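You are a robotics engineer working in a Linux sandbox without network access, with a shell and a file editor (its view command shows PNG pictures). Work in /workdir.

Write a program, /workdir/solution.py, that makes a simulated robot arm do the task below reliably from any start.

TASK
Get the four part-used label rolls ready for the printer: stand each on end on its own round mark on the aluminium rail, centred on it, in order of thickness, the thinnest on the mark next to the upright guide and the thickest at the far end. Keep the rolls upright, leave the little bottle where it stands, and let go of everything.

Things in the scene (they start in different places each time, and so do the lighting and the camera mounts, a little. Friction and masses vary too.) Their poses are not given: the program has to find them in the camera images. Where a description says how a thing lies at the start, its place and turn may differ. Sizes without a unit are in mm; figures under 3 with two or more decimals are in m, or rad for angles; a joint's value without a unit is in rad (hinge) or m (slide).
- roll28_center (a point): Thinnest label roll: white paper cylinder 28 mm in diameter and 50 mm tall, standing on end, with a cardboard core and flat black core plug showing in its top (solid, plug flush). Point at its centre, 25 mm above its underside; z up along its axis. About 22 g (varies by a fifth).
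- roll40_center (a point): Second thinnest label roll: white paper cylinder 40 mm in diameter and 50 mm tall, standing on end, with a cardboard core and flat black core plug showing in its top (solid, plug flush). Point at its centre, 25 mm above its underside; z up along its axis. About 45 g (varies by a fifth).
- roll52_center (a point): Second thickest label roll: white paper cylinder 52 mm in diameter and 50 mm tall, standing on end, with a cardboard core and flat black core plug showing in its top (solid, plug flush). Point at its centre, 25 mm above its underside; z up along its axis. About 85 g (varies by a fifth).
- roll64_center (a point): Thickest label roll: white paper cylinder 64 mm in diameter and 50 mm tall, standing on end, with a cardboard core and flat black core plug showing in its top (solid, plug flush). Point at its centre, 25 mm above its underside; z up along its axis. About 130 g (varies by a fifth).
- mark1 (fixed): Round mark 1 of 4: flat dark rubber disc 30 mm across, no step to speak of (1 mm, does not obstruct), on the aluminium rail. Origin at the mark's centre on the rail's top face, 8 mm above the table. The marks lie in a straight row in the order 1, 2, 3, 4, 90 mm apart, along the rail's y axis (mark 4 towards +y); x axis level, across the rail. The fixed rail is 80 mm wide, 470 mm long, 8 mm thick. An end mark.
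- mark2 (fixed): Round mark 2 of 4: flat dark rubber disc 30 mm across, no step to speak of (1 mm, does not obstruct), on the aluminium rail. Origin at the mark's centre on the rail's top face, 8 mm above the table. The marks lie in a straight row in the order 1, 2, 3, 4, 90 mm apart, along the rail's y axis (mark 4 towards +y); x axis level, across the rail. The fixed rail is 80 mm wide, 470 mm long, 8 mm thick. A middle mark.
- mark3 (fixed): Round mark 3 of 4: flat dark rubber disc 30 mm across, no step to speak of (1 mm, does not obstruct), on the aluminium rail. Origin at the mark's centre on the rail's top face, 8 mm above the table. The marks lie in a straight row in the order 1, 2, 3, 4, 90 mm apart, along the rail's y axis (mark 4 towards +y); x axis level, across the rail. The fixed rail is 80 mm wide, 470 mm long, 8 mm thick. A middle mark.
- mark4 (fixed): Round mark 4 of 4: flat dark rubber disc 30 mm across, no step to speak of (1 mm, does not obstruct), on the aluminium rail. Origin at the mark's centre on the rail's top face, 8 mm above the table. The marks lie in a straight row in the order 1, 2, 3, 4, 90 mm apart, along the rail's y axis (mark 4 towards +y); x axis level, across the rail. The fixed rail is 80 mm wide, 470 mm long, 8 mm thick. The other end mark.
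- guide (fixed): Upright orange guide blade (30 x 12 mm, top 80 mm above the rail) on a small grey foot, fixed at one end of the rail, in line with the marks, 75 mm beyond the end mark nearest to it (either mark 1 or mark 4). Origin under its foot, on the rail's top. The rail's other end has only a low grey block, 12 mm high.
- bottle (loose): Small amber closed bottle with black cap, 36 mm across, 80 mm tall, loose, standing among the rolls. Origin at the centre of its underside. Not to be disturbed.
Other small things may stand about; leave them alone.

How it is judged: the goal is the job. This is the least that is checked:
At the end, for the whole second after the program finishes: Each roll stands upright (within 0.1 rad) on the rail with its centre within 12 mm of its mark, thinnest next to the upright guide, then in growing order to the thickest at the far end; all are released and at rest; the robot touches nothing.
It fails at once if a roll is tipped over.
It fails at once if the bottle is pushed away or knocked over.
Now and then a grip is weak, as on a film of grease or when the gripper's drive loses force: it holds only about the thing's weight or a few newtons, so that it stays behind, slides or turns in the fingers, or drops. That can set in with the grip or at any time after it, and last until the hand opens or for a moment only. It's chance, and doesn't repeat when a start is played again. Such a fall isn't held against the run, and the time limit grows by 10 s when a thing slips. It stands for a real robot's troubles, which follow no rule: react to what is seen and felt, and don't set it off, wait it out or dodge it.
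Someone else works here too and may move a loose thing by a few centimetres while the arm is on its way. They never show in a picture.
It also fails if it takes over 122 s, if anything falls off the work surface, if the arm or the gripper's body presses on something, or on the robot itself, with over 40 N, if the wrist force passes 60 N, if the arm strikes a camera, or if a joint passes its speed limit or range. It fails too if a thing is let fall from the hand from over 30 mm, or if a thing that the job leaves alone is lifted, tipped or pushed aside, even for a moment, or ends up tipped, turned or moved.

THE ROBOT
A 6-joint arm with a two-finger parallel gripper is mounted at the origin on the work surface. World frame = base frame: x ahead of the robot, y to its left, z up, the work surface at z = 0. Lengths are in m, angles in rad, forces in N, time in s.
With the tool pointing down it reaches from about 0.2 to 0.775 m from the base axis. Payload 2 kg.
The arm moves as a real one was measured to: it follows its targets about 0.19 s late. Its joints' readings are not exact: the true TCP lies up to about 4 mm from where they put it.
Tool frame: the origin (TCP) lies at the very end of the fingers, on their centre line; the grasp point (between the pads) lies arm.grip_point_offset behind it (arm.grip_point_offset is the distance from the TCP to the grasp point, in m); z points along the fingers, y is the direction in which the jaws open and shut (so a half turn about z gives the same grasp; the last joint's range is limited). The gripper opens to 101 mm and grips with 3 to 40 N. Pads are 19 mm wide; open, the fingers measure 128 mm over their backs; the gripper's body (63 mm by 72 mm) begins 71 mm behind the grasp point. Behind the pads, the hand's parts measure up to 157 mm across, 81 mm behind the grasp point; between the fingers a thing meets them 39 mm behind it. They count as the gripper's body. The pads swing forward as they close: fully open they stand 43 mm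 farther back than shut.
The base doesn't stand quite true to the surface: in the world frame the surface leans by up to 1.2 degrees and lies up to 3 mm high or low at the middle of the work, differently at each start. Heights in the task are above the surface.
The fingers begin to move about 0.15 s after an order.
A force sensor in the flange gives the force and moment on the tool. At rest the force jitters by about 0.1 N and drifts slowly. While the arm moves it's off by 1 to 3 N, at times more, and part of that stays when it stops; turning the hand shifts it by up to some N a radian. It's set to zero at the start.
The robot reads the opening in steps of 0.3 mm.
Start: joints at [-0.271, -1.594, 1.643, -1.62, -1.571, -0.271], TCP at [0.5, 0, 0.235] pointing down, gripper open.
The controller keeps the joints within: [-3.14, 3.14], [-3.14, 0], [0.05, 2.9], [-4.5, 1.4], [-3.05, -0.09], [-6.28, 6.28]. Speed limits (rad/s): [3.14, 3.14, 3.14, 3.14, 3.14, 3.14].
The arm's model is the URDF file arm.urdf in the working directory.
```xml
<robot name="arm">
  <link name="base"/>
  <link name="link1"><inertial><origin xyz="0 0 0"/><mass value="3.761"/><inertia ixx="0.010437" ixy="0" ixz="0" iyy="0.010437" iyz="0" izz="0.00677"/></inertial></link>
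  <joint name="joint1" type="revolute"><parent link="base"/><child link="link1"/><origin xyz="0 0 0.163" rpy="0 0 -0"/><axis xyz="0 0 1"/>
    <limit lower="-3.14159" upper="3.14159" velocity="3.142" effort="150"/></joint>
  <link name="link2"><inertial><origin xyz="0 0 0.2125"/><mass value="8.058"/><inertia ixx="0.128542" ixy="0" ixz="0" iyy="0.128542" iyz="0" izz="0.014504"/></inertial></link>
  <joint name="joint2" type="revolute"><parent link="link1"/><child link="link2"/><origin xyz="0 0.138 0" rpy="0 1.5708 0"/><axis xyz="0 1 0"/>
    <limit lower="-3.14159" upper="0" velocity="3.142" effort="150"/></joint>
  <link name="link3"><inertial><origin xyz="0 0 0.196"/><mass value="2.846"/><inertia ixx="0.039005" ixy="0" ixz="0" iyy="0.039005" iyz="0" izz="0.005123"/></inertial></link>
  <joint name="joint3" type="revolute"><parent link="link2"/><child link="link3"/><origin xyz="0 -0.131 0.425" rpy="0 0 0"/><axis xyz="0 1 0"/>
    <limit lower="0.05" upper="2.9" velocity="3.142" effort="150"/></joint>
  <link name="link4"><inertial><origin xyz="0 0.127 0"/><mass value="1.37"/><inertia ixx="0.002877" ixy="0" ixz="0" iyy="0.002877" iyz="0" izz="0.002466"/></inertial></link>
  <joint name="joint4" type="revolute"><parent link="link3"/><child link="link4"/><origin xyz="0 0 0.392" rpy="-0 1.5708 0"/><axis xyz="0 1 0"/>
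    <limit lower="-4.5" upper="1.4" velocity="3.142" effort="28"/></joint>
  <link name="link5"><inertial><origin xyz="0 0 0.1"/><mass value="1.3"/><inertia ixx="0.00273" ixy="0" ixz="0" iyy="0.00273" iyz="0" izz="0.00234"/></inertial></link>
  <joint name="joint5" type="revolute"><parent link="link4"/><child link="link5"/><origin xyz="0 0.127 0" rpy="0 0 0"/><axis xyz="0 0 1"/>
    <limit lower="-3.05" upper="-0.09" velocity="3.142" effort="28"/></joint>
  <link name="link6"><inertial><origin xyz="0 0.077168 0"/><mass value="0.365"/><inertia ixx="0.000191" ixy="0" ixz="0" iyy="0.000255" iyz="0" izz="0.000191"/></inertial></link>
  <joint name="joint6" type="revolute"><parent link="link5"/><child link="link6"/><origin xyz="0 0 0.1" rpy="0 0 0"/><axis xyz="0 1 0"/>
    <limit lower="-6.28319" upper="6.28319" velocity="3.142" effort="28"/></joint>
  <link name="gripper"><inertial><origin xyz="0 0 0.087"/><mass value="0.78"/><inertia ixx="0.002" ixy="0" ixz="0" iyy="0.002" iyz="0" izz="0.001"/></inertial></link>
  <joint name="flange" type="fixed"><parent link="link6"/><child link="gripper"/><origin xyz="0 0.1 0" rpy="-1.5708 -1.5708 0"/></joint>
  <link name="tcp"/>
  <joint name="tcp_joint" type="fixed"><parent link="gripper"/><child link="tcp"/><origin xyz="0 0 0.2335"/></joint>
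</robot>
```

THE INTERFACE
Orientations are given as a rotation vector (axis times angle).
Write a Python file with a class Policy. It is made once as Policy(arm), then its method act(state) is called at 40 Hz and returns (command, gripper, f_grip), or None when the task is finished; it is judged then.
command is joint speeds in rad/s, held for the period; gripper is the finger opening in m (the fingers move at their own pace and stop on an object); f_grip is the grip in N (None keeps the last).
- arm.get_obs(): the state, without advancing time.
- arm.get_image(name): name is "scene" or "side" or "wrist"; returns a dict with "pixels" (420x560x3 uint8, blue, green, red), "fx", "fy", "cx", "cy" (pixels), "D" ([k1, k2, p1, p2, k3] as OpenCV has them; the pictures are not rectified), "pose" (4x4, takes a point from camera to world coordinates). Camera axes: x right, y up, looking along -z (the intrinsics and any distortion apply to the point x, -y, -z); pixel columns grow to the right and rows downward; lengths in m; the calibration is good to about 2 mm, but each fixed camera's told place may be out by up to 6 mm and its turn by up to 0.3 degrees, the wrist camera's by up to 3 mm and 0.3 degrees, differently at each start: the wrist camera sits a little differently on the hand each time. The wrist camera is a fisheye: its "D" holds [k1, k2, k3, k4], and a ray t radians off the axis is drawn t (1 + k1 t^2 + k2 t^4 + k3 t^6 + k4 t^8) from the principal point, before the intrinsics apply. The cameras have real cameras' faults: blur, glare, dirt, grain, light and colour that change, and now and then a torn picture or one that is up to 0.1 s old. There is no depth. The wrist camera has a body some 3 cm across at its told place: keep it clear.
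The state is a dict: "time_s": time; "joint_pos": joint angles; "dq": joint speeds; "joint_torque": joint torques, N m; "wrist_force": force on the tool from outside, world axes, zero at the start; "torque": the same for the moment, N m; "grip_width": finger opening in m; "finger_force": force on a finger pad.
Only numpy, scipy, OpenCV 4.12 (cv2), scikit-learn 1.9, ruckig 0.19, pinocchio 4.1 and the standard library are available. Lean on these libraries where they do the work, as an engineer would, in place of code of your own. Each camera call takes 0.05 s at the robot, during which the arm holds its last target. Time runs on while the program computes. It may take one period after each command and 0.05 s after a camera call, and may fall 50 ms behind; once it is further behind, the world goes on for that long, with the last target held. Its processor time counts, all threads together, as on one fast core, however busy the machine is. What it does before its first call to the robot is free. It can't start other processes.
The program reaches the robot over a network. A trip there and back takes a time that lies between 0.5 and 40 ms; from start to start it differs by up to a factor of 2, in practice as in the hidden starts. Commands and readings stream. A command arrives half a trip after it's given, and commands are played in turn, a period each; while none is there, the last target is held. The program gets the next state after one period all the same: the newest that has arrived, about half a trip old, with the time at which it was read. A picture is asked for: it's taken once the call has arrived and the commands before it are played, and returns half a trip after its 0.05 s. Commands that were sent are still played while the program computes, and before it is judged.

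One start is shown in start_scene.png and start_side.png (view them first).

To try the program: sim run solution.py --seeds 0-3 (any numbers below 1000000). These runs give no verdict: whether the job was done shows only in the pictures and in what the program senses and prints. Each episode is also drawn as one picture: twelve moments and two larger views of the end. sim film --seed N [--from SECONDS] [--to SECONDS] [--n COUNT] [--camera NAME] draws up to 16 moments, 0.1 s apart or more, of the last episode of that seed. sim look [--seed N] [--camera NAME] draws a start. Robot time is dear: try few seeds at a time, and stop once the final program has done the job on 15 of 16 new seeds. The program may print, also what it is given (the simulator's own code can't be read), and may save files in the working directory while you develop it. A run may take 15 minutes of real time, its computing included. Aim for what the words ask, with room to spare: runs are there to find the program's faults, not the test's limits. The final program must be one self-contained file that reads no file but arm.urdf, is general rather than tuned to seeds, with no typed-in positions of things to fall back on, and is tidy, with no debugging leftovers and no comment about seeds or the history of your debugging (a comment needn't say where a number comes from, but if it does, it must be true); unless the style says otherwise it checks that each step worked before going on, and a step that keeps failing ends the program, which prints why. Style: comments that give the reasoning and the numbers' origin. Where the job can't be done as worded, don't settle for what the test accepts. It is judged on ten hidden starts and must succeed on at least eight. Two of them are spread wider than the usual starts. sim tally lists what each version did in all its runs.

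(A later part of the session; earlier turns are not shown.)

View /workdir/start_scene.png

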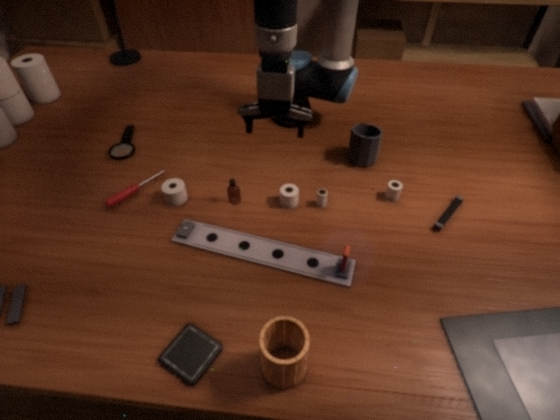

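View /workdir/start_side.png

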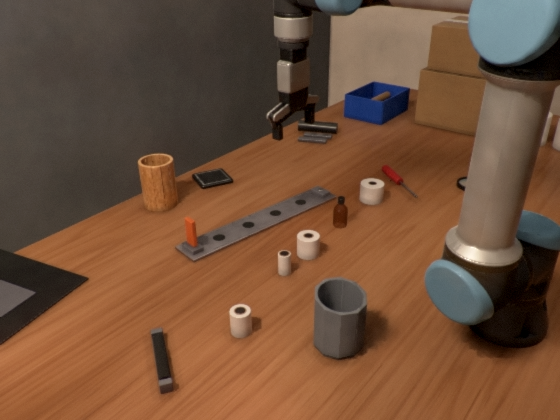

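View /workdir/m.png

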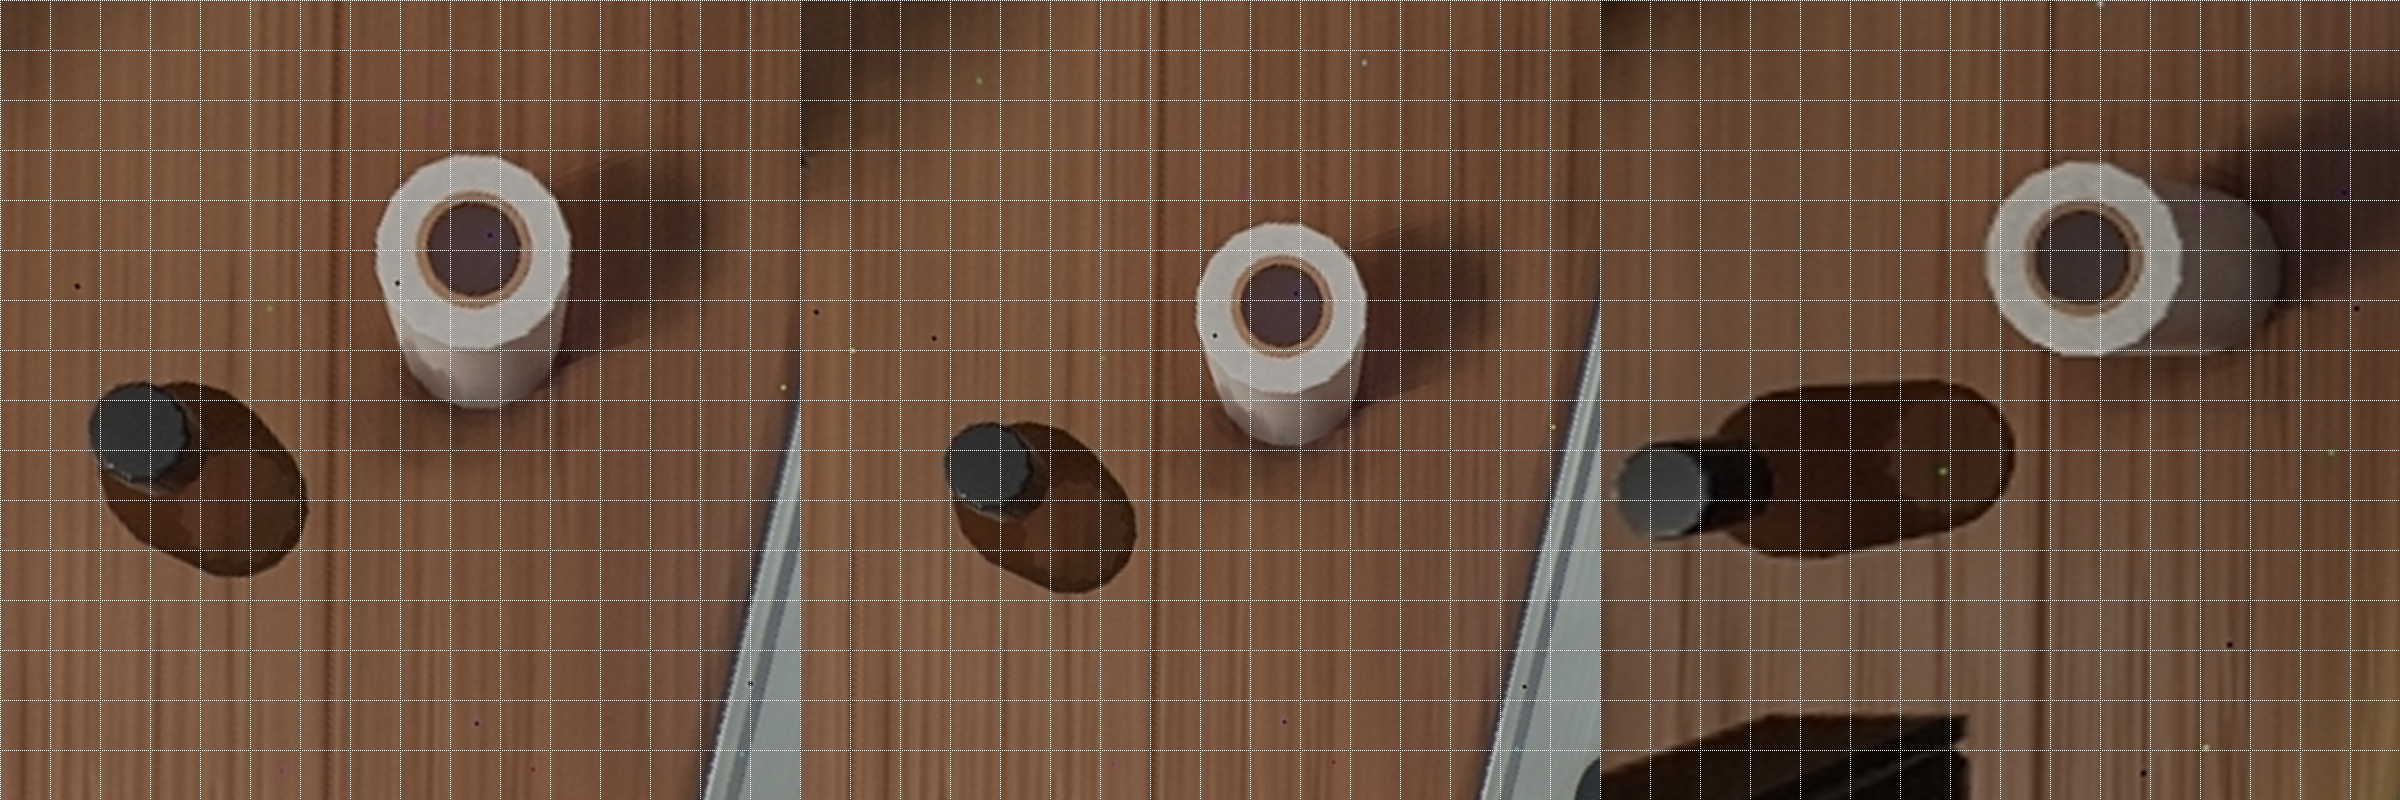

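```bash
cd /workdir; cat > solution.py <<'E'
"""Stand four label rolls on the rail's marks, the thinnest next to the guide.

All seeing is done with the wrist camera: the fixed cameras are far off and dim.  A survey
from several sides finds the rolls, the rail, the bottle and whatever else stands about, and
also the lean of the table and the camera's true seat on the hand.  Then one loop does the
job: take a roll that is not on its mark, put it there, look at the result.  A roll that
slipped, or that somebody moved, is simply again a roll that is not on its mark.

Lengths are in m.  Positions are in the table frame: the world frame, tipped and shifted
so that the work surface is its plane z = 0.  A hand pose is (x, y, z, yaw) of the TCP,
fingers pointing down; at yaw 0 the jaws move along y and the camera is on the +x side.
"""
from collections import namedtuple
from functools import lru_cache

import cv2
import numpy as np
import pinocchio as pin
from ruckig import InputParameter, Ruckig, Trajectory
from scipy import ndimage
from scipy.optimize import least_squares
from scipy.spatial.transform import Rotation
from scipy.sparse import coo_matrix, csgraph

cv2.setNumThreads(1)  # the time of all threads is charged, so more of them gain nothing

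# ---- From the task's description
DT = 1 / 40
TIME_LIMIT = 122.0
DIAMETERS = (0.028, 0.040, 0.052, 0.064)  # a roll is known by its index in here
ROLL_HEIGHT = 0.050
RAIL_TOP, RAIL_HALF_LENGTH, RAIL_HALF_WIDTH = 0.008, 0.235, 0.040
MARK_TOP, MARK_RADIUS = 0.009, 0.015
MARKS_ALONG = 0.090 * (np.arange(4) - 1.5)  # from the middle of the rail
GUIDE_ALONG = MARKS_ALONG[-1] + 0.075
GUIDE_RADIUS, GUIDE_TOP = 0.017, 0.088  # the circle round a 30 x 12 mm blade
BOTTLE_RADIUS, BOTTLE_TOP = 0.018, 0.080
FULL_OPEN = 0.101
PAD_HALF_WIDTH = 0.0095
FINGER_THICKNESS = 0.0135  # (128 - 101) / 2
KNUCKLE_OUT = 0.028  # (157 - 101) / 2: how far the links stand out beyond a pad's face
PAD_LENGTH = 0.030  # twice the distance from the TCP to the grasp point

# ---- Measured in wrist pictures
CORE_RADIUS = 0.011  # the plug ends at 9.5 mm and the cardboard at 11.5: one edge from afar
CAP_RADIUS = 0.009
SHOULDER_HEIGHT = 0.050  # the bottle has its full width up to about here
LINK_HALF_WIDTH = 0.018

# ---- Choices
GRIP = 20.0  # N; over ten times the heaviest roll's weight
JAW_GAP = 0.010  # each side of a roll on the way down: twice the camera's worst error
SQUEEZE = 0.008  # the jaws aim only this far inside a roll, so they stay put if it goes
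TIP_HEIGHT = 0.015  # above a roll's underside: the pads' middle is then just above its
#                     centre of mass, so that it hangs upright even in a weak grip
TRAVEL_HEIGHT = 0.125  # of the empty hand; well above bottle and guide
CLUTTER_TOP = 0.125  # assumed for unknown things; the mugs are about 0.1 high
# A roll that slips sinks 35 mm before it leaves the pads.  It is carried that much and a
# little more above what it crosses, so it never drags, but no higher, so it falls gently.
CARRY_CLEARANCE = 0.040
# The thinnest roll would topple if it landed with over about 0.35 m/s sideways.
CARRY_SPEED = 0.18
ROOM = 0.025  # a gap to a neighbour beyond which more is no better
MIN_GAP = 0.004  # the hand does not enter a gap tighter than this
CENTRED = 0.004  # a roll farther off its mark is set again ...
CENTRED_IF_LATE = 0.009  # ... or this far, when time is short
CYCLE_TIME = 18.0  # s; one pick and place, with a margin
TRIES = 5  # for each roll

# Hand poses for the survey: round the part of the table that the arm reaches, looking
# inward.  The widely different yaws are what shows the camera's offset on the hand.
SURVEY = ((0.44, -0.24, 0.27, -1.2), (0.61, -0.13, 0.27, -0.3), (0.61, 0.13, 0.27, 0.3),
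          (0.44, 0.24, 0.27, 1.2), (0.43, 0.0, 0.27, 0.0))
# Further poses, used only while something is missing.
WIDER_SURVEY = ((0.40, -0.30, 0.27, -0.3), (0.58, -0.33, 0.25, -0.8), (0.68, 0.0, 0.25, 0.0),
                (0.58, 0.33, 0.25, 0.8), (0.40, 0.30, 0.27, 0.3))

FLIP = np.diag([1.0, -1.0, -1.0])  # half a turn about x: our camera axes to OpenCV's
# A roll or mark in one picture: its kind, the view, and the ray to it in camera axes.
Sighting = namedtuple("Sighting", "kind view ray")
MARK = -1  # the kind of a mark; that of a roll is its index


class Failure(Exception):
    """The job cannot go on; the message says why."""


def rigid(rotvec, translation):
    return pin.SE3(pin.exp3(np.array(rotvec, float)), np.array(translation, float)).homogeneous


def heading(angle):
    return np.array([np.cos(angle), np.sin(angle)])


def turned(offset, angle):
    return pin.exp3(np.array([0.0, 0.0, angle]))[:2, :2] @ offset


def swing_back(width):
    """How far the fingertips stand behind the TCP at an opening.

    They ride on parallel links; 55 mm links give the stated 43 mm at full opening and
    match the pictures at the openings between.
    """
    link, shut = 0.055, 0.057  # shut: sine of the links' angle with the jaws shut
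    return link * (np.sqrt(1 - shut**2) - np.sqrt(1 - (shut + width / (2 * link))**2))


# ------------------------------------------------------------------------------ pictures

class Grid:
    """A rectangle of the table in square cells; columns go along x, rows along y."""

    def __init__(self, low, high, step):
        self.low, self.step = np.array(low, float), step
        self.size = tuple(int(n) + 1 for n in np.round((np.array(high) - self.low) / step))

    @classmethod
    def around(cls, xy, reach, step):
        return cls(np.array(xy) - reach, np.array(xy) + reach, step)

    def at(self, row, column):
        return self.low + self.step * np.stack([column, row], axis=-1)

    def points(self):
        return self.at(*np.indices(self.size[::-1]))


def workspace(step):
    return Grid((0.16, -0.56), (0.84, 0.56), step)


class Frames:
    """What the survey learns about the geometry: the camera's seat and the table's pose."""

    def __init__(self):
        self.set(np.zeros(9))

    def set(self, p):
        self.seat = rigid(p[0:3], p[3:6])  # the true camera in the told camera's frame
        # The table leans about the middle of the work, half a metre ahead of the base.
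        self.table = (rigid([p[6], p[7], 0], [0.5, 0, p[8]]) @ rigid([0, 0, 0], [-0.5, 0, 0]))
        self.from_world = np.linalg.inv(self.table)


class View:
    """One wrist picture, and the geometry to lay it out on level planes."""

    def __init__(self, image, tool, width, frames):
        self.pixels = cv2.medianBlur(image["pixels"], 3)  # removes the dead pixels
        self.K = np.array([[image["fx"], 0, image["cx"]], [0, image["fy"], image["cy"]],
                           [0, 0, 1.0]])
        self.D = np.array(image["D"], float)
        self.told, self.frames = np.array(image["pose"]), frames
        self.open_sight = self._past_hand(tool, width)

    @property
    def pose(self):
        return self.frames.from_world @ self.told @ self.frames.seat

    def _project(self, points, pose):
        local = (np.atleast_2d(points) - pose[:3, 3]) @ pose[:3, :3] @ FLIP
        return cv2.fisheye.projectPoints(local[None], np.zeros(3), np.zeros(3),
                                         self.K, self.D)[0][0]

    def _past_hand(self, tool, width):
        """Mask of the pixels that the hand's pads, links and body do not cover."""
        def face(half, y0, y1, back):
            return [(x, y, -back) for x in (-half, half) for y in (y0, y1)]

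        pad, tip = width / 2, swing_back(width)
        root = tip + PAD_LENGTH
        body = face(0.032, -0.036, 0.036, 0.086)
        parts = [body + face(0.032, -0.036, 0.036, 0.15)]
        for side in (-1, 1):
            inner, outer = side * pad, side * (pad + FINGER_THICKNESS)
            joint = face(PAD_HALF_WIDTH, inner, outer, root)
            parts.append(joint + face(PAD_HALF_WIDTH, inner, outer, tip))
            parts.append(joint + face(LINK_HALF_WIDTH, inner, side * (pad + KNUCKLE_OUT), root + 0.02)
                         + face(LINK_HALF_WIDTH, 0, side * 0.045, 0.11))
        mask = np.ones(self.pixels.shape[:2], np.uint8)
        camera = np.linalg.inv(tool) @ self.told @ self.frames.seat
        for part in parts:
            corners = self._project(np.array(part), camera).astype(np.int32)
            cv2.fillConvexPoly(mask, cv2.convexHull(corners), 0)
        return mask

    def colour_at(self, point):
        """The colour where a point of the table frame is drawn; None if it is hidden."""
        u, v = np.round(self._project(point, self.pose)[0]).astype(int)
        rows, columns = self.open_sight.shape
        if 0 <= u < columns and 0 <= v < rows and self.open_sight[v, u]:
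            return self.pixels[v, u].astype(float)
        return None

    def plan(self, grid, z):
        """The picture laid out on the plane at height z, and where that is in sight.

        Level circles at that height come out round and true to size.
        """
        pose = self.pose
        f = (pose[2, 3] - z) / grid.step
        u, v = (pose[:2, 3] - grid.low) / grid.step
        maps = cv2.fisheye.initUndistortRectifyMap(
            self.K, self.D, FLIP @ pose[:3, :3] @ FLIP,
            np.array([[f, 0, u], [0, -f, v], [0, 0, 1]]), grid.size, cv2.CV_32FC1)
        picture = cv2.remap(self.pixels, *maps, cv2.INTER_LINEAR, borderMode=cv2.BORDER_REPLICATE)
        return picture.astype(np.float32), cv2.remap(self.open_sight, *maps, cv2.INTER_NEAREST) > 0

    def footprint(self, step):
        """A grid over as much of the workspace as this view can show."""
        pose, whole = self.pose, workspace(step)
        height = pose[2, 3]
        middle = pose[:2, 3] - 0.25 * height * pose[:2, 2] / np.linalg.norm(pose[:2, 2])
        high = whole.at(whole.size[1] - 1, whole.size[0] - 1)
        return Grid(np.maximum(middle - height, whole.low), np.minimum(middle + height, high), step)

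    def ray_to(self, xy, z):
        pose = self.pose
        return pose[:3, :3].T @ (np.r_[xy, z] - pose[:3, 3])

    def hit(self, ray, z):
        """Where a ray meets the plane at height z."""
        pose = self.pose
        d = pose[:3, :3] @ ray
        return pose[:2, 3] + d[:2] * (z - pose[2, 3]) / d[2]


def log_level(channel):
    """In logarithms an edge is as strong in shadow as in full light."""
    return np.log(channel + 10)


@lru_cache
def ring_kernels(radius):
    n = int(radius + 3)
    y, x = np.mgrid[-n:n + 1, -n:n + 1].astype(np.float32)
    r = np.hypot(x, y) + 1e-6
    shell = np.exp(-0.5 * ((r - radius) / 0.7)**2)
    shell /= shell.sum()
    return (shell * x / r).astype(np.float32), (shell * y / r).astype(np.float32)


def ring_score(level, in_sight, radius, faint=0.04):
    """For each cell, how well the level rises outward all round a circle: 1 at best.

    The radius is in cells.  Only the edges' directions count, not their strength, so glare
    matters little; slopes under `faint` per cell are mostly grain and count for less.
    """
    gx, gy = (cv2.Sobel(level, cv2.CV_32F, *d, scale=1 / 8) for d in ((1, 0), (0, 1)))
    weight = in_sight / np.sqrt(gx * gx + gy * gy + faint**2)
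    kx, ky = ring_kernels(radius)
    return cv2.filter2D(gx * weight, -1, kx) + cv2.filter2D(gy * weight, -1, ky)


def peaks(score, grid, least):
    top = (score >= cv2.dilate(score, np.ones((11, 11)))) & (score > least)
    return grid.at(*np.nonzero(top))


def spokes(view, xy, z, reach):
    """The blue level along 48 spokes from a point: paper and aluminium have much blue,
    wood, cardboard and rubber little.  Returns radii, directions and levels[spoke, radius].
    """
    grid = Grid.around(xy, reach, 0.0005)
    level = cv2.GaussianBlur(log_level(view.plan(grid, z)[0][..., 0]), (0, 0), 1.0)
    radii = np.arange(0, reach, 0.00025)
    directions = heading(np.linspace(0, 2 * np.pi, 48, endpoint=False)).T
    cells = ((xy + directions[:, None] * radii[:, None] - grid.low) / grid.step).astype(np.float32)
    return radii, directions, cv2.remap(level, cells, None, cv2.INTER_LINEAR)


def fit_disc(view, xy, z, radius):
    """Fit the outline of a dark disc of about that radius; its centre, or None."""
    for slack in (0.003, 0.002):
        radii, directions, levels = spokes(view, xy, z, radius + 0.006)
        band = np.abs(radii - radius) <= slack
        found = radii[band][np.gradient(levels, axis=1)[:, band].argmax(axis=1)]
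        # To first order a spoke meets a shifted circle at: radius + shift . direction.
        model = np.c_[directions, np.ones(len(found))]
        weights = np.ones(len(found))
        for _ in range(5):
            fit = np.linalg.lstsq(model * weights[:, None], found * weights, rcond=None)[0]
            misfit = np.abs(model @ fit - found)
            weights = 1 / (1 + (misfit / 0.0007)**2)
        xy, fitted = xy + fit[:2], fit[2]
    good = np.mean(misfit < 0.0008) > 0.6 and abs(fitted / radius - 1) < 0.17
    return xy if good else None


def roll_kind(view, xy, z):
    """Which roll has its core there, told by where the white paper ends; None if none."""
    radii, _, levels = spokes(view, xy, z, 0.040)

    def mean_between(low, high):
        return levels[:, (radii >= low) & (radii <= high)].mean(axis=1)

    paper = mean_between(0.012, 0.0135)
    drops = []
    for d in DIAMETERS:
        # The outer band is clear of the rim even with the height 4 % wrong.
        inside = mean_between(0.43 * d, 0.47 * d)
        drop = np.minimum(inside, paper) - mean_between(0.54 * d, 0.54 * d + 0.002)
        # On up to half the spokes the roll's own white side lies beyond the rim.
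        drops.append(np.percentile(drop, 55))
    kind = int(np.argmax(drops))
    return kind if drops[kind] > 0.15 else None


def find_discs(view, z, radius):
    grid = view.footprint(0.0015)
    picture, in_sight = view.plan(grid, z)
    score = ring_score(log_level(picture[..., 0]), in_sight, radius / grid.step)
    fits = (fit_disc(view, xy, z, radius) for xy in peaks(score, grid, 0.45))
    return [xy for xy in fits if xy is not None]


def find_rolls(view):
    z = ROLL_HEIGHT + RAIL_TOP / 2  # near enough for rolls on the table and on the rail
    kinds = [(roll_kind(view, xy, z), xy) for xy in find_discs(view, z, CORE_RADIUS)]
    return [Sighting(kind, view, view.ray_to(xy, z)) for kind, xy in kinds if kind is not None]


def find_marks(view):
    return [Sighting(MARK, view, view.ray_to(xy, MARK_TOP))
            for xy in find_discs(view, MARK_TOP, MARK_RADIUS)]


def warmth(picture):
    """Red over blue, in logarithms: about 0 for grey things, about 1 for the wood."""
    return log_level(picture[..., 2]) - log_level(picture[..., 0])


def bottle_score(view, grid):
    """For each cell, how well the picture shows the bottle standing there.

    The glass is dark against the wood from foot to shoulder, and the cap is grey against
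    both, even when it shines.  Only a thing of that height lines all three circles up.
    """
    scores = []
    for z in (0.002, SHOULDER_HEIGHT):
        picture, in_sight = view.plan(grid, z)
        scores.append(ring_score(log_level(picture[..., 1]), in_sight, BOTTLE_RADIUS / grid.step))
    picture, in_sight = view.plan(grid, BOTTLE_TOP)
    scores.append(ring_score(warmth(picture), in_sight, CAP_RADIUS / grid.step))
    # The dilation forgives a cell of misalignment; the geometric mean demands all three.
    return np.cbrt(np.prod([cv2.dilate(s, np.ones((3, 3))).clip(0) for s in scores], axis=0))


# --------------------------------------------------------------------------------- scene

class Scene:
    """What is known about the things on the table."""

    def __init__(self):
        self.frames = Frames()
        self.rail = None  # x, y of its middle, and the heading from the guide to the far end
        self.rolls = {}  # index -> x, y
        self.bottle = None
        self.clutter = np.zeros((0, 2))  # points of the table covered by unknown things

    def along_rail(self, distance):
        return self.rail[:2] + np.multiply.outer(distance, heading(self.rail[2]))

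    def mark(self, roll):
        return self.along_rail(MARKS_ALONG[roll])

    def off_mark(self, roll):
        return np.linalg.norm(self.rolls[roll] - self.mark(roll))

    def off_rail(self, xy):
        """How far points lie outside the rail's outline; negative inside."""
        local = np.stack([(xy - self.rail[:2]) @ heading(self.rail[2] + a) for a in (0, np.pi / 2)], -1)
        return (np.abs(local) - (RAIL_HALF_LENGTH, RAIL_HALF_WIDTH)).max(axis=-1)

    def floor(self, xy):
        return MARK_TOP if self.off_rail(xy) < 0 else 0.0

    def standing_place(self, sighting):
        xy = sighting.view.hit(sighting.ray, ROLL_HEIGHT + RAIL_TOP / 2)
        return sighting.view.hit(sighting.ray, self.floor(xy) + ROLL_HEIGHT)

    # ---- the survey

    def build(self, views, sightings):
        """Work everything out from the survey so far; returns what is missing, if anything."""
        self.frames.set(np.zeros(9))
        marks = self._find_rail([s for s in sightings if s.kind == MARK])
        if marks is None:
            return "the rail's four marks"
        rolls = [self._agreeing([s for s in sightings if s.kind == roll]) for roll in range(4)]
        for d, seen in zip(DIAMETERS, rolls):
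            if not seen:
                return f"the {d * 1000:.0f} mm roll"
        self._adjust(marks, rolls)
        # The latest sighting counts, in case the roll was moved during the survey.
        self.rolls = {roll: self.standing_place(seen[-1]) for roll, seen in enumerate(rolls)}
        if not self._orient_rail(views):
            return "the guide"
        if not self._find_bottle(views):
            return "the bottle"
        self._map_clutter(views)
        return None

    def _find_rail(self, sightings):
        """The row of four that explains most mark sightings, as [(sighting, mark number)]."""
        points = np.array([s.view.hit(s.ray, MARK_TOP) for s in sightings])
        best = None
        for a in points:
            for b in points:
                if abs(np.linalg.norm(b - a) - 0.270) > 0.015:  # the two end marks
                    continue
                gaps = np.linalg.norm(points[:, None] - np.linspace(a, b, 4), axis=2)
                near, number = gaps.min(axis=1) < 0.015, gaps.argmin(axis=1)
                if len(set(number[near])) == 4 and (best is None or near.sum() > len(best)):
                    best = [(s, n) for s, n, ok in zip(sightings, number, near) if ok]
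                    self.rail = np.r_[(a + b) / 2, np.arctan2(*(b - a)[::-1])]
        return best

    def _agreeing(self, sightings):
        """Those sightings of one roll that lie together, give or take a nudge."""
        if not sightings:
            return []
        points = np.array([self.standing_place(s) for s in sightings])
        gaps = np.linalg.norm(points[:, None] - points, axis=2)
        middle = np.minimum(gaps, 0.06).sum(axis=1).argmin()
        return [s for s, gap in zip(sightings, gaps[middle]) if gap < 0.06]

    def _adjust(self, marks, rolls):
        """Bundle adjustment of the camera's seat, the table, the rail and the rolls."""
        # The spreads allowed are about half the limits stated for these errors.
        spread = np.r_[[0.003] * 3, [0.0015] * 3, 0.012, 0.012, 0.002]
        noise = 0.0007  # of one sighting, on the table
        places = np.array([np.median([self.standing_place(s) for s in seen], axis=0) for seen in rolls])
        tops = [self.floor(xy) + ROLL_HEIGHT for xy in places]

        def residuals(p, tolerance):
            self.frames.set(p[:9])
            self.rail = p[9:12].copy()
            errors = [s.view.hit(s.ray, MARK_TOP) - self.mark(n) for s, n in marks]
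            for seen, xy, z in zip(rolls, p[12:].reshape(4, 2), tops):
                errors += [s.view.hit(s.ray, z) - xy for s in seen]
            errors = np.array(errors)
            # Sightings that miss by much more than the tolerance lose their pull.
            errors /= np.hypot(1, np.linalg.norm(errors, axis=1, keepdims=True) / tolerance)
            return np.r_[errors.ravel() / noise, p[:9] / spread]

        p = np.r_[np.zeros(9), self.rail, places.ravel()]
        for tolerance in (0.008, 0.002):
            p = least_squares(residuals, p, args=(tolerance,), ftol=1e-3, max_nfev=10).x
        self.frames.set(p[:9])
        self.rail = p[9:12]

    def _orient_rail(self, views):
        """Turn the rail's heading away from the guide; False if the ends can't be told apart.

        A point 22 mm above the rail is inside the orange blade at one end; at the other,
        the grey block is seen behind it.
        """
        ends = []
        for along in (-GUIDE_ALONG, GUIDE_ALONG):
            point = np.r_[self.along_rail(along), RAIL_TOP + 0.022]
            colours = [c for c in (view.colour_at(point) for view in views) if c is not None]
            if not colours:
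                return False
            ends.append(np.median(warmth(np.array(colours))))
        if ends[1] > ends[0]:
            self.rail[2] += np.pi
        return abs(ends[1] - ends[0]) > 0.25

    def _find_bottle(self, views):
        grid = workspace(0.002)
        allowed = self.off_rail(grid.points()) > 0
        total = sum(bottle_score(view, grid)**2 for view in views) * allowed
        self.bottle = grid.at(*np.unravel_index(total.argmax(), total.shape))
        return total.max() > 0.3

    def _map_clutter(self, views):
        """Mark the places above which no view sees through to the wood."""
        grid = workspace(0.005)
        points = grid.points()
        covered = np.zeros(points.shape[:2], bool)
        for z in (0.02, 0.08):
            looks, free = np.zeros(covered.shape, int), np.zeros_like(covered)
            for view in views:
                picture, in_sight = view.plan(grid, z)
                if in_sight.any():
                    tone, red = warmth(picture), picture[..., 2]
                    # Most of any picture is wood, so the medians are the wood's.
                    free |= (in_sight & (tone > 0.6 * np.median(tone[in_sight]))
                             & (red > 0.4 * np.median(red[in_sight])))
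                    looks += in_sight
            covered |= (looks >= 2) & ~free
        covered &= self.off_rail(points) > 0.025
        for x, y, radius, _ in self.obstacles(None):
            covered &= np.linalg.norm(points - (x, y), axis=2) > radius + 0.025
        covered = ndimage.binary_opening(covered, np.ones((3, 3)))
        self.clutter = points[covered & ~ndimage.binary_erosion(covered)]  # outlines suffice

    # ---- later looks

    def update(self, view, held=None):
        """Take in a new picture; returns the rolls seen standing in it."""
        places = {}
        for s in find_rolls(view):
            if s.kind != held:
                places.setdefault(s.kind, []).append(self.standing_place(s))
        for roll, found in places.items():
            self.rolls[roll] = min(found, key=lambda xy: np.linalg.norm(xy - self.rolls[roll]))
        grid = Grid.around(self.bottle, 0.09, 0.002)
        score = bottle_score(view, grid)
        if score.max() > 0.42:
            self.bottle = grid.at(*np.unravel_index(score.argmax(), score.shape))
        return set(places)

    # ---- room for the hand

    def obstacles(self, but):
        """Rows of (x, y, radius, top) for everything but one roll."""
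        rows = [(*xy, DIAMETERS[roll] / 2, self.floor(xy) + ROLL_HEIGHT)
                for roll, xy in self.rolls.items() if roll != but]
        rows.append((*self.bottle, BOTTLE_RADIUS, BOTTLE_TOP))
        rows.append((*self.along_rail(-GUIDE_ALONG), GUIDE_RADIUS, GUIDE_TOP))
        return np.vstack([rows, np.c_[self.clutter, np.tile((0.005, CLUTTER_TOP), (len(self.clutter), 1))]])

    @staticmethod
    def hand_gap(obstacles, xy, yaw, width, tip_height):
        """The least sideways gap between the hand and the obstacles that reach up to it."""
        local = np.abs((obstacles[:, :2] - xy) @ np.c_[heading(yaw), heading(yaw + np.pi / 2)])
        least = 1.0
        for half_sizes, bottom in (
                ((PAD_HALF_WIDTH, width / 2 + FINGER_THICKNESS), tip_height - 0.015),
                ((LINK_HALF_WIDTH, width / 2 + KNUCKLE_OUT), tip_height + PAD_LENGTH + 0.008),
                ((0.032, 0.036), tip_height + 0.06)):  # pads, links, body
            gaps = np.linalg.norm((local - half_sizes).clip(0), axis=1) - obstacles[:, 2]
            least = gaps[obstacles[:, 3] > bottom].min(initial=least)
        return least

    def best_yaw(self, roll, xy, liked):
        """The yaw near `liked` with room for the open jaws round a roll at xy, and its gap."""
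        obstacles = self.obstacles(roll)
        # The camera stays on the side away from the base and the arm.
        yaws = np.r_[liked, np.arctan2(xy[1], xy[0]) + np.radians(np.arange(-100, 101, 5))]
        gaps = np.array([self.hand_gap(obstacles, xy, yaw, DIAMETERS[roll] + 2 * JAW_GAP,
                                       self.floor(xy) + TIP_HEIGHT) for yaw in yaws])
        # A radian of turning is worth 4 mm of gap.
        best = np.argmax(np.minimum(gaps, ROOM) - 0.004 * np.abs(yaws - liked))
        return yaws[best], gaps[best]

    def carry_path(self, roll, start, goal):
        """A way between two (x, y, yaw) for a held roll: rows of (x, y, yaw), and the height
        of its underside.  It goes round things where it can, so that a roll that slips
        lands on bare table or rail, and over them only where it must.
        """
        obstacles, radius = self.obstacles(roll), DIAMETERS[roll] / 2
        for crossed in (MARK_TOP, MARK_TOP + ROLL_HEIGHT, GUIDE_TOP):
            height, tall = crossed + CARRY_CLEARANCE, obstacles[obstacles[:, 3] > crossed]
            line = self._way_round(tall, radius + FINGER_THICKNESS, start[:2], goal[:2])
            path = np.c_[line, np.linspace(start[2], goal[2], len(line))]
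            gaps = np.array([
                min(self.hand_gap(tall, p[:2], p[2], 2 * radius, height + TIP_HEIGHT),
                    (np.linalg.norm(tall[:, :2] - p[:2], axis=1) - tall[:, 2] - radius).min(initial=1))
                for p in path])
            # The ends are as tight as they are; the way between should be no tighter.
            if gaps.min() > max(MIN_GAP, min(0.012, gaps[0] - 0.002, gaps[-1] - 0.002)):
                return path, height
        return np.linspace(start, goal, 20), CLUTTER_TOP + CARRY_CLEARANCE

    @staticmethod
    def _way_round(obstacles, radius, start, goal):
        """The cheapest way for a disc over a grid whose cost rises near the obstacles."""
        if np.linalg.norm(goal - start) < 0.03:
            return np.linspace(start, goal, 20)
        grid = Grid(np.minimum(start, goal) - 0.16, np.maximum(start, goal) + 0.16, 0.008)
        points = grid.points().reshape(-1, 2)
        gap = np.ones(len(points))
        for x, y, r, _ in obstacles:
            gap = np.minimum(gap, np.hypot(points[:, 0] - x, points[:, 1] - y) - r - radius)
        cost = 1 + 12 * ((0.04 - gap).clip(0) / 0.04)**3
        reach = np.linalg.norm(points, axis=1)
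        cost[(reach > 0.76) | (reach < 0.28)] += 20  # keep well within the arm's reach
        index = np.arange(len(points)).reshape(grid.size[::-1])
        inner = index[2:-2, 2:-2].ravel()
        steps = [(0, 1), (1, 0), (1, 1), (1, -1), (1, 2), (2, 1), (1, -2), (2, -1)]
        a = np.tile(inner, len(steps))
        b = np.concatenate([inner + row * grid.size[0] + column for row, column in steps])
        weights = (cost[a] + cost[b]) * np.linalg.norm(points[a] - points[b], axis=1)
        first, last = (np.linalg.norm(points - xy, axis=1).argmin() for xy in (start, goal))
        _, toward_goal = csgraph.dijkstra(coo_matrix((weights, (a, b)), (len(points),) * 2),
                                          directed=False, indices=last, return_predecessors=True)
        nodes = [first]
        while nodes[-1] != last:
            nodes.append(toward_goal[nodes[-1]])
        line = np.vstack([start, points[nodes[1:-1]], goal])
        # Resample every 4 mm and round the corners; the odd mirroring pins both ends.
        arc = np.r_[0, np.cumsum(np.linalg.norm(np.diff(line, axis=0), axis=1))]
        even = np.linspace(0, arc[-1], int(arc[-1] / 0.004) + 2)
        line = np.stack([np.interp(even, arc, column) for column in line.T], axis=1)
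        line = np.pad(line, ((16, 16), (0, 0)), mode="reflect", reflect_type="odd")
        return ndimage.gaussian_filter1d(line, 4, axis=0)[16:-16]


# --------------------------------------------------------------------------------- robot

class Robot:
    """The arm and the hand.  The methods that take time are generators of commands."""

    def __init__(self, arm, frames):
        self.arm, self.frames = arm, frames
        self.model = pin.buildModelFromUrdf("arm.urdf")
        self.data = self.model.createData()
        self.tcp = self.model.getFrameId("tcp")
        self.state = None
        self.target = None  # joint angles that the commands so far add up to
        self.opening = FULL_OPEN

    def sense(self, state):
        self.state = state
        if self.target is None:
            self.target = np.array(state["joint_pos"], float)

    def _tool(self, q):
        pin.framesForwardKinematics(self.model, self.data, np.asarray(q, float))
        return self.data.oMf[self.tcp].homogeneous

    def _pose(self, q):
        tool = self.frames.from_world @ self._tool(q)
        # The yaw is taken within half a turn of the bearing from the base.
        bearing = np.arctan2(tool[1, 3], tool[0, 3])
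        yaw = np.arctan2(tool[1, 0], tool[0, 0])
        return np.r_[tool[:3, 3], bearing + (yaw - bearing + np.pi) % (2 * np.pi) - np.pi]

    @property
    def aim(self):
        """The hand pose commanded last."""
        return self._pose(self.target)

    @property
    def pose(self):
        """The hand pose as read."""
        return self._pose(self.state["joint_pos"])

    def _joints(self, pose):
        goal = self.frames.table @ rigid([0, 0, pose[3]], pose[:3])
        q = self.target.copy()
        for _ in range(10):
            tool = self._tool(q)
            error = np.r_[goal[:3, 3] - tool[:3, 3], pin.log3(goal[:3, :3] @ FLIP @ tool[:3, :3].T)]
            if np.abs(error).max() < 1e-5 and q[2] > 0.2:  # the elbow must stay bent
                return q
            jacobian = pin.computeFrameJacobian(self.model, self.data, q, self.tcp,
                                                pin.LOCAL_WORLD_ALIGNED)
            q += np.linalg.solve(jacobian, error)
        raise Failure(f"the arm cannot reach {np.round(pose, 3)}")

    def _step(self, q):
        speeds = (q - self.target) / DT
        speeds /= max(1, np.abs(speeds).max() / 2.5)  # the limit is 3.14 rad/s
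        self.target = self.target + speeds * DT
        return speeds, self.opening, GRIP

    def wait(self, seconds):
        for _ in range(round(seconds / DT)):
            yield self._step(self.target)

    def settle(self, stop=None):
        """Wait until the arm, which follows late, is within 0.4 mm of its target."""
        for _ in range(60):
            if stop and stop():
                return False
            if np.linalg.norm((self.aim - self.pose) * (1, 1, 1, 0.2)) < 0.0004:
                break
            yield self._step(self.target)
        return True

    def follow(self, poses, speed, acceleration, stop=None):
        """Go through the poses and settle; False if stop() ended the move before that."""
        poses = np.vstack([self.aim, poses])
        # A radian of yaw counts as the distance covered in 0.6 s: at most 1.7 rad/s.
        lengths = np.linalg.norm(np.diff(poses, axis=0) * (1, 1, 1, 0.6 * speed), axis=1)
        arc = np.r_[0, np.cumsum(lengths + 1e-7)]
        request, timing = InputParameter(1), Trajectory(1)
        request.target_position, request.max_velocity = [arc[-1]], [speed]
        request.max_acceleration, request.max_jerk = [acceleration], [12 * acceleration]
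        Ruckig(1).calculate(request, timing)
        for t in np.arange(DT, timing.duration + DT, DT):
            if stop and stop():
                return False
            s = timing.at_time(min(t, timing.duration))[0][0]
            yield self._step(self._joints([np.interp(s, arc, column) for column in poses.T]))
        return (yield from self.settle(stop))

    def travel(self, pose):
        """Move the empty hand: up clear of everything first, if it is low."""
        aim, poses = self.aim, [pose]
        if aim[2] < TRAVEL_HEIGHT - 0.005:
            yield from self.move_to_height(TRAVEL_HEIGHT, 0.25)
        yield from self.follow(poses, 0.5, 1.5)

    def move_to_height(self, z, speed, stop=None):
        pose = self.aim
        pose[2] = z
        return (yield from self.follow([pose], speed, 0.8, stop))

    def lower(self, pose, speed, force):
        """Move down, but stop if something pushes back by that force; True if it did."""
        base = self.state["wrist_force"][2]
        if (yield from self.follow([pose], speed, 0.8,
                                   lambda: self.state["wrist_force"][2] - base > force)):
            return False
        # The target has run ahead of the arm; take it back to where the arm is.
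        touch = np.array(self.state["joint_pos"], float)
        for _ in range(2):
            yield self._step(touch)
        return True

    def jaws(self, opening):
        """Order an opening and wait until the fingers have stopped."""
        self.opening = opening
        yield from self.wait(0.2)  # they start 0.15 s late
        widths = []
        while len(widths) < 80 and (len(widths) < 5 or np.ptp(widths[-5:]) > 0.0004):
            widths.append(self.state["grip_width"])
            yield self._step(self.target)

    def look(self):
        yield from self.wait(0.1)  # a picture can be 0.1 s old
        return View(self.arm.get_image("wrist"), self._tool(self.state["joint_pos"]),
                    self.state["grip_width"], self.frames)


# ----------------------------------------------------------------------------------- job

class Policy:
    def __init__(self, arm):
        self.scene = Scene()
        self.robot = Robot(arm, self.scene.frames)
        self.script = self._run()

    def act(self, state):
        self.robot.sense(state)
        return next(self.script, None)

    def _say(self, text, roll=None):
        name = "" if roll is None else f"{DIAMETERS[roll] * 1000:.0f} mm roll: "
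        print(f"[{self.robot.state['time_s']:5.1f} s] {name}{text}")

    def _run(self):
        try:
            yield from self._survey()
            yield from self._arrange()
            offsets = ", ".join(f"{self.scene.off_mark(roll) * 1000:.1f}" for roll in range(4))
            self._say(f"done; the rolls are seen {offsets} mm off their marks")
        except Failure as why:
            self._say(f"stopped: {why}")
        yield from self.robot.wait(0.2)

    def _survey(self):
        views, sightings = [], []
        for number, pose in enumerate((None,) + SURVEY + WIDER_SURVEY):
            if pose:
                yield from self.robot.travel(pose)
            view = yield from self.robot.look()
            views.append(view)
            sightings += find_rolls(view) + find_marks(view)
            if number >= len(SURVEY):
                missing = self.scene.build(views, sightings)
                if not missing:
                    return
        raise Failure(f"could not find {missing}")

    def _arrange(self):
        tries = [0] * 4
        while True:
            if not self._misplaced():
                yield from self._inspect()
                if not self._misplaced():
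                    return
            roll = max(self._misplaced(), key=self._ease)
            tries[roll] += 1
            if tries[roll] > TRIES:
                raise Failure(f"the {DIAMETERS[roll] * 1000:.0f} mm roll is not on its mark "
                              f"after {TRIES} tries")
            if (yield from self._reach(roll)):
                yield from self._transfer(roll)
                yield from self._locate(roll)
                self._say(f"stands {self.scene.off_mark(roll) * 1000:.1f} mm off its mark", roll)

    def _misplaced(self):
        """The rolls still to be set.  Fine centring must not cost the time the others need."""
        must = [roll for roll in range(4) if self.scene.off_mark(roll) > CENTRED_IF_LATE]
        if must or self.robot.state["time_s"] > TIME_LIMIT - CYCLE_TIME - 6:
            return must
        return [roll for roll in range(4) if self.scene.off_mark(roll) > CENTRED]

    def _mark_gap(self, roll):
        """The gap between a roll on its mark and its nearest neighbour there."""
        obstacles = self.scene.obstacles(roll)
        distances = np.linalg.norm(obstacles[:, :2] - self.scene.mark(roll), axis=1)
        return (distances - obstacles[:, 2]).min() - DIAMETERS[roll] / 2

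    def _ease(self, roll):
        """Rolls with room at both ends go first, and of those the one nearest the rail,
        which clears the way for the ones behind it."""
        scene, xy = self.scene, self.scene.rolls[roll]
        gap = min(scene.best_yaw(roll, xy, 0)[1], scene.best_yaw(roll, scene.mark(roll), 0)[1],
                  self._mark_gap(roll))
        return min(gap, 0.015), -scene.off_rail(xy)

    def _look(self, held=None):
        view = yield from self.robot.look()
        return self.scene.update(view, held)

    def _locate(self, roll):
        """Get a fresh sight of a standing roll: from here, from around it, then from afar."""
        robot = self.robot
        yield from robot.move_to_height(max(robot.aim[2], TRAVEL_HEIGHT), 0.25)
        if roll in (yield from self._look()):
            return
        xy = self.scene.rolls[roll]
        bearing = np.arctan2(xy[1], xy[0])
        nearby = [(*(xy - 0.03 * heading(bearing + turn)), 0.18, bearing + turn) for turn in (0, 1, -1)]
        for pose in nearby + list(SURVEY):
            yield from robot.travel(pose)
            if roll in (yield from self._look()):
                return
        raise Failure(f"the {DIAMETERS[roll] * 1000:.0f} mm roll is nowhere seen standing on end")

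    def _inspect(self):
        """Look at the whole row again: a roll may have been moved since it was set."""
        scene = self.scene
        across = min((scene.rail[2] + k * np.pi / 2 for k in (-3, -1, 1, 3)), key=abs)
        yield from self.robot.travel((*(scene.rail[:2] - 0.03 * heading(across)), 0.15, across))
        seen = yield from self._look()
        for roll in set(range(4)) - seen:
            yield from self._locate(roll)

    def _reach(self, roll):
        """Bring the open jaws down round a roll; False, with the hand raised, if that failed.

        It goes in three stages with a look before each and after the last, because the
        roll or a neighbour may be moved at any time.
        """
        robot, scene = self.robot, self.scene
        d = DIAMETERS[roll]
        opening = robot.opening = d + 2 * JAW_GAP
        liked = scene.best_yaw(roll, scene.mark(roll), robot.aim[3])[0]
        for _ in range(4):
            xy = scene.rolls[roll]
            yaw, gap = scene.best_yaw(roll, xy, liked)
            yield from robot.travel((*xy, TRAVEL_HEIGHT, yaw))
            yield from self._locate(roll)
            if self._in_line(roll, 0.008, min(gap, ROOM) - 0.005):
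                break
            liked = yaw
        else:
            self._say("could not line the hand up", roll)
            return False
        if min(gap, self._mark_gap(roll)) < MIN_GAP:
            self._say("no room for the hand, or its mark is not free", roll)
            return False

        floor = scene.floor(scene.rolls[roll])
        # First with the open fingertips just above the roll, then down beside it.
        for z, speed in ((floor + ROLL_HEIGHT + 0.012 - swing_back(opening), 0.15),
                         (floor + TIP_HEIGHT - swing_back(d), 0.06)):
            touched = yield from robot.lower((*scene.rolls[roll], z, yaw), speed, 6.0)
            if touched or roll not in (yield from self._look()) or not self._in_line(roll, 0.004, 0.002):
                self._say("touched something" if touched else "it or a neighbour has moved", roll)
                yield from self._locate(roll)
                return False
        return True

    def _in_line(self, roll, tolerance, gap):
        """Is the hand over the roll, with that gap to the neighbours all the way down?"""
        scene, pose = self.scene, self.robot.aim
        xy = scene.rolls[roll]
        return (np.linalg.norm(xy - pose[:2]) < tolerance
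                and scene.hand_gap(scene.obstacles(roll), xy, pose[3], self.robot.opening,
                                   scene.floor(xy) + TIP_HEIGHT) >= gap)

    def _core_in_hand(self, top):
        """Look for the held roll's core with its top assumed at that height above the TCP.

        Returns the view, and the core's offset from the TCP in hand axes, or None.
        """
        view = yield from self.robot.look()
        pose = self.robot.pose
        grid = Grid.around(pose[:2], 0.04, 0.001)
        picture, _ = view.plan(grid, pose[2] + top)
        score = ring_score(log_level(picture[..., 0]), True, CORE_RADIUS / grid.step)
        best = grid.at(*np.unravel_index(score.argmax(), score.shape))
        xy = fit_disc(view, best, pose[2] + top, CORE_RADIUS)
        return view, None if xy is None else turned(xy - pose[:2], -pose[3])

    def _transfer(self, roll):
        """Grip the roll between the jaws and set it on its mark, or else leave it standing
        where it slipped.  Ends with the hand open."""
        robot, scene = self.robot, self.scene
        d = DIAMETERS[roll]

        def lost():
            return robot.state["grip_width"] < d - SQUEEZE / 2

        def sunk(now):
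            """How far the roll has sunk in the pads.  The camera looks at it about 30 degrees
            off the vertical, so each mm shows as half a mm of shift toward the camera."""
            return ROLL_HEIGHT - TIP_HEIGHT if now is None else 2 * np.linalg.norm(now - offset)

        yield from robot.jaws(d - SQUEEZE)
        floor = scene.floor(scene.rolls[roll])
        below = floor - robot.aim[2]  # the roll's underside relative to the TCP
        _, offset = yield from self._core_in_hand(below + ROLL_HEIGHT)
        if offset is None or abs(robot.state["grip_width"] - d) > SQUEEZE / 2:
            self._say(f"not gripped properly (jaws at {robot.state['grip_width'] * 1000:.1f} mm)", roll)
            yield from robot.jaws(d + 2 * JAW_GAP)
            return

        start = robot.aim[[0, 1, 3]]
        yaw = scene.best_yaw(roll, scene.mark(roll), start[2])[0]
        goal = np.r_[scene.mark(roll) - turned(offset, yaw), yaw]
        path, height = scene.carry_path(roll, start, goal)

        # Check the grip just off the floor, where a roll that stays behind comes to no harm.
        yield from robot.move_to_height(floor + 0.012 - below, 0.1)
        _, now = yield from self._core_in_hand(below + ROLL_HEIGHT)
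        if sunk(now) > 0.004:
            self._say("slips at the lift; gripping it again", roll)
            yield from self._set_down(roll, floor - below, 0.012)
            return

        poses = np.c_[path[:, :2], np.full(len(path), height - below), path[:, 2]]
        if ((yield from robot.move_to_height(height - below, 0.15, lost))
                and (yield from robot.follow(poses, CARRY_SPEED, 0.6, lost))):
            view, now = yield from self._core_in_hand(below + ROLL_HEIGHT)
            scene.update(view, held=roll)
        scene.rolls[roll] = robot.pose[:2] + turned(offset, robot.pose[3])
        if lost():
            self._say("slipped out of the hand", roll)
            yield from robot.settle()
            return
        if sunk(now) > 0.004:
            self._say(f"has sunk about {sunk(now) * 1000:.0f} mm in the hand", roll)
        yield from self._set_down(roll, MARK_TOP - below, sunk(now))

    def _set_down(self, roll, z, sunk):
        """Lower the roll until it is felt to land, due at TCP height z, and open the jaws."""
        robot = self.robot
        pose = robot.aim
        # Heights are good to about 4 mm.  The last part is slow, as the arm stops 0.2 s late.
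        pose[2] = min(pose[2], z + sunk + 0.006)
        if not (yield from robot.lower(pose, 0.1, 6.0)):
            pose[2] = z - 0.006  # the fingertips are then still 9 mm above the floor
            if not (yield from robot.lower(pose, 0.012, 3.0)):
                self._say("no landing felt: the grip gives way, or it is down already", roll)
        yield from robot.jaws(DIAMETERS[roll] + 2 * JAW_GAP)
E
cat > dev/off.py <<'E'
import sys,pickle,glob,time,cv2,numpy as np
sys.path.insert(0,'.')
import solution as S
np.set_printoptions(precision=1,suppress=True,linewidth=170)
out=[]
for f in (sys.argv[1:] or sorted(glob.glob('data/c*'))):
    im,log=pickle.load(open(f,'rb'))
    im=[i for i in im if i['name']=='wrist'][:6]
    sc=S.Scene(); t=time.process_time()
    V=[S.View(i,i['T'],.1007,sc.frames) for i in im]
    si=[]
    for v in V: si+=S.find_rolls(v)+S.find_marks(v)
    t1=time.process_time()
    print(f,sc.build(V,si),'t',round(t1-t,2),round(time.process_time()-t1,2))
    print(' seat',sc.frames.seat[:3,3]*1e3,S.pin.log3(sc.frames.seat[:3,:3])*1e3,'table',S.pin.log3(sc.frames.table[:3,:3])*1e3,(sc.frames.table@[.5,0,0,1])[2]*1e3,'rail',sc.rail*[1e3,1e3,57.3],'bottle',sc.bottle*1e3)
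    for r in range(4):
        print('  ',r,sc.rolls[r]*1e3,*[(V.index(s.view),(sc.standing_place(s)-sc.rolls[r])*1e3) for s in si if s.kind==r])
    print('   marks',np.array([min(np.linalg.norm(s.view.hit(s.ray,.009)-sc.mark(k)) for k in range(4))*1e3 for s in si if s.kind==-1]))
    g=S.workspace(.002); b=[S.bottle_score(v,g) for v in V]; near=np.linalg.norm(g.points()-sc.bottle,axis=2)<.012
    print('   bottle',np.array([x[near].max()*100 for x in b]),np.array([x[~near].max()*100 for x in b]),sum(x*x for x in b)[near].max(),(sum(x*x for x in b)*(sc.off_rail(g.points())>0))[~near].max())
    print('   guide',[np.array([S.warmth(c)*10 for c in (v.colour_at(np.r_[sc.along_rail(a),.03]) for v in V) if c is not None]) for a in(-.21,.21)])
    P=[v.plan(g,0.0) for v in V]; I=(sum(p*m[...,None] for p,m in P)/np.maximum(1,sum(m*1 for p,m in P))[...,None]).astype('uint8').copy()
    px=lambda xy:tuple(int(a) for a in (xy-g.low)/g.step)
    for x,y,r,z in sc.obstacles(None): cv2.circle(I,px(np.array([x,y])),int(r/g.step),(0,255,0),1)
    for r in range(4):
        y0=sc.best_yaw(r,sc.rolls[r],0); y1=sc.best_yaw(r,sc.mark(r),y0[0]); t=time.process_time()
        p,h=sc.carry_path(r,np.r_[sc.rolls[r],y0[0]],np.r_[sc.mark(r),y1[0]]); print('   ',r,np.array(y0)*[57,1e3],np.array(y1)*[57,1e3],h,round(time.process_time()-t,2))
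        cv2.polylines(I,[np.array([px(a[:2]) for a in p])],False,(255,80*r,0))
    out.append(I)
cv2.imwrite('m.png',np.hstack(out))
E
python dev/off.py
```

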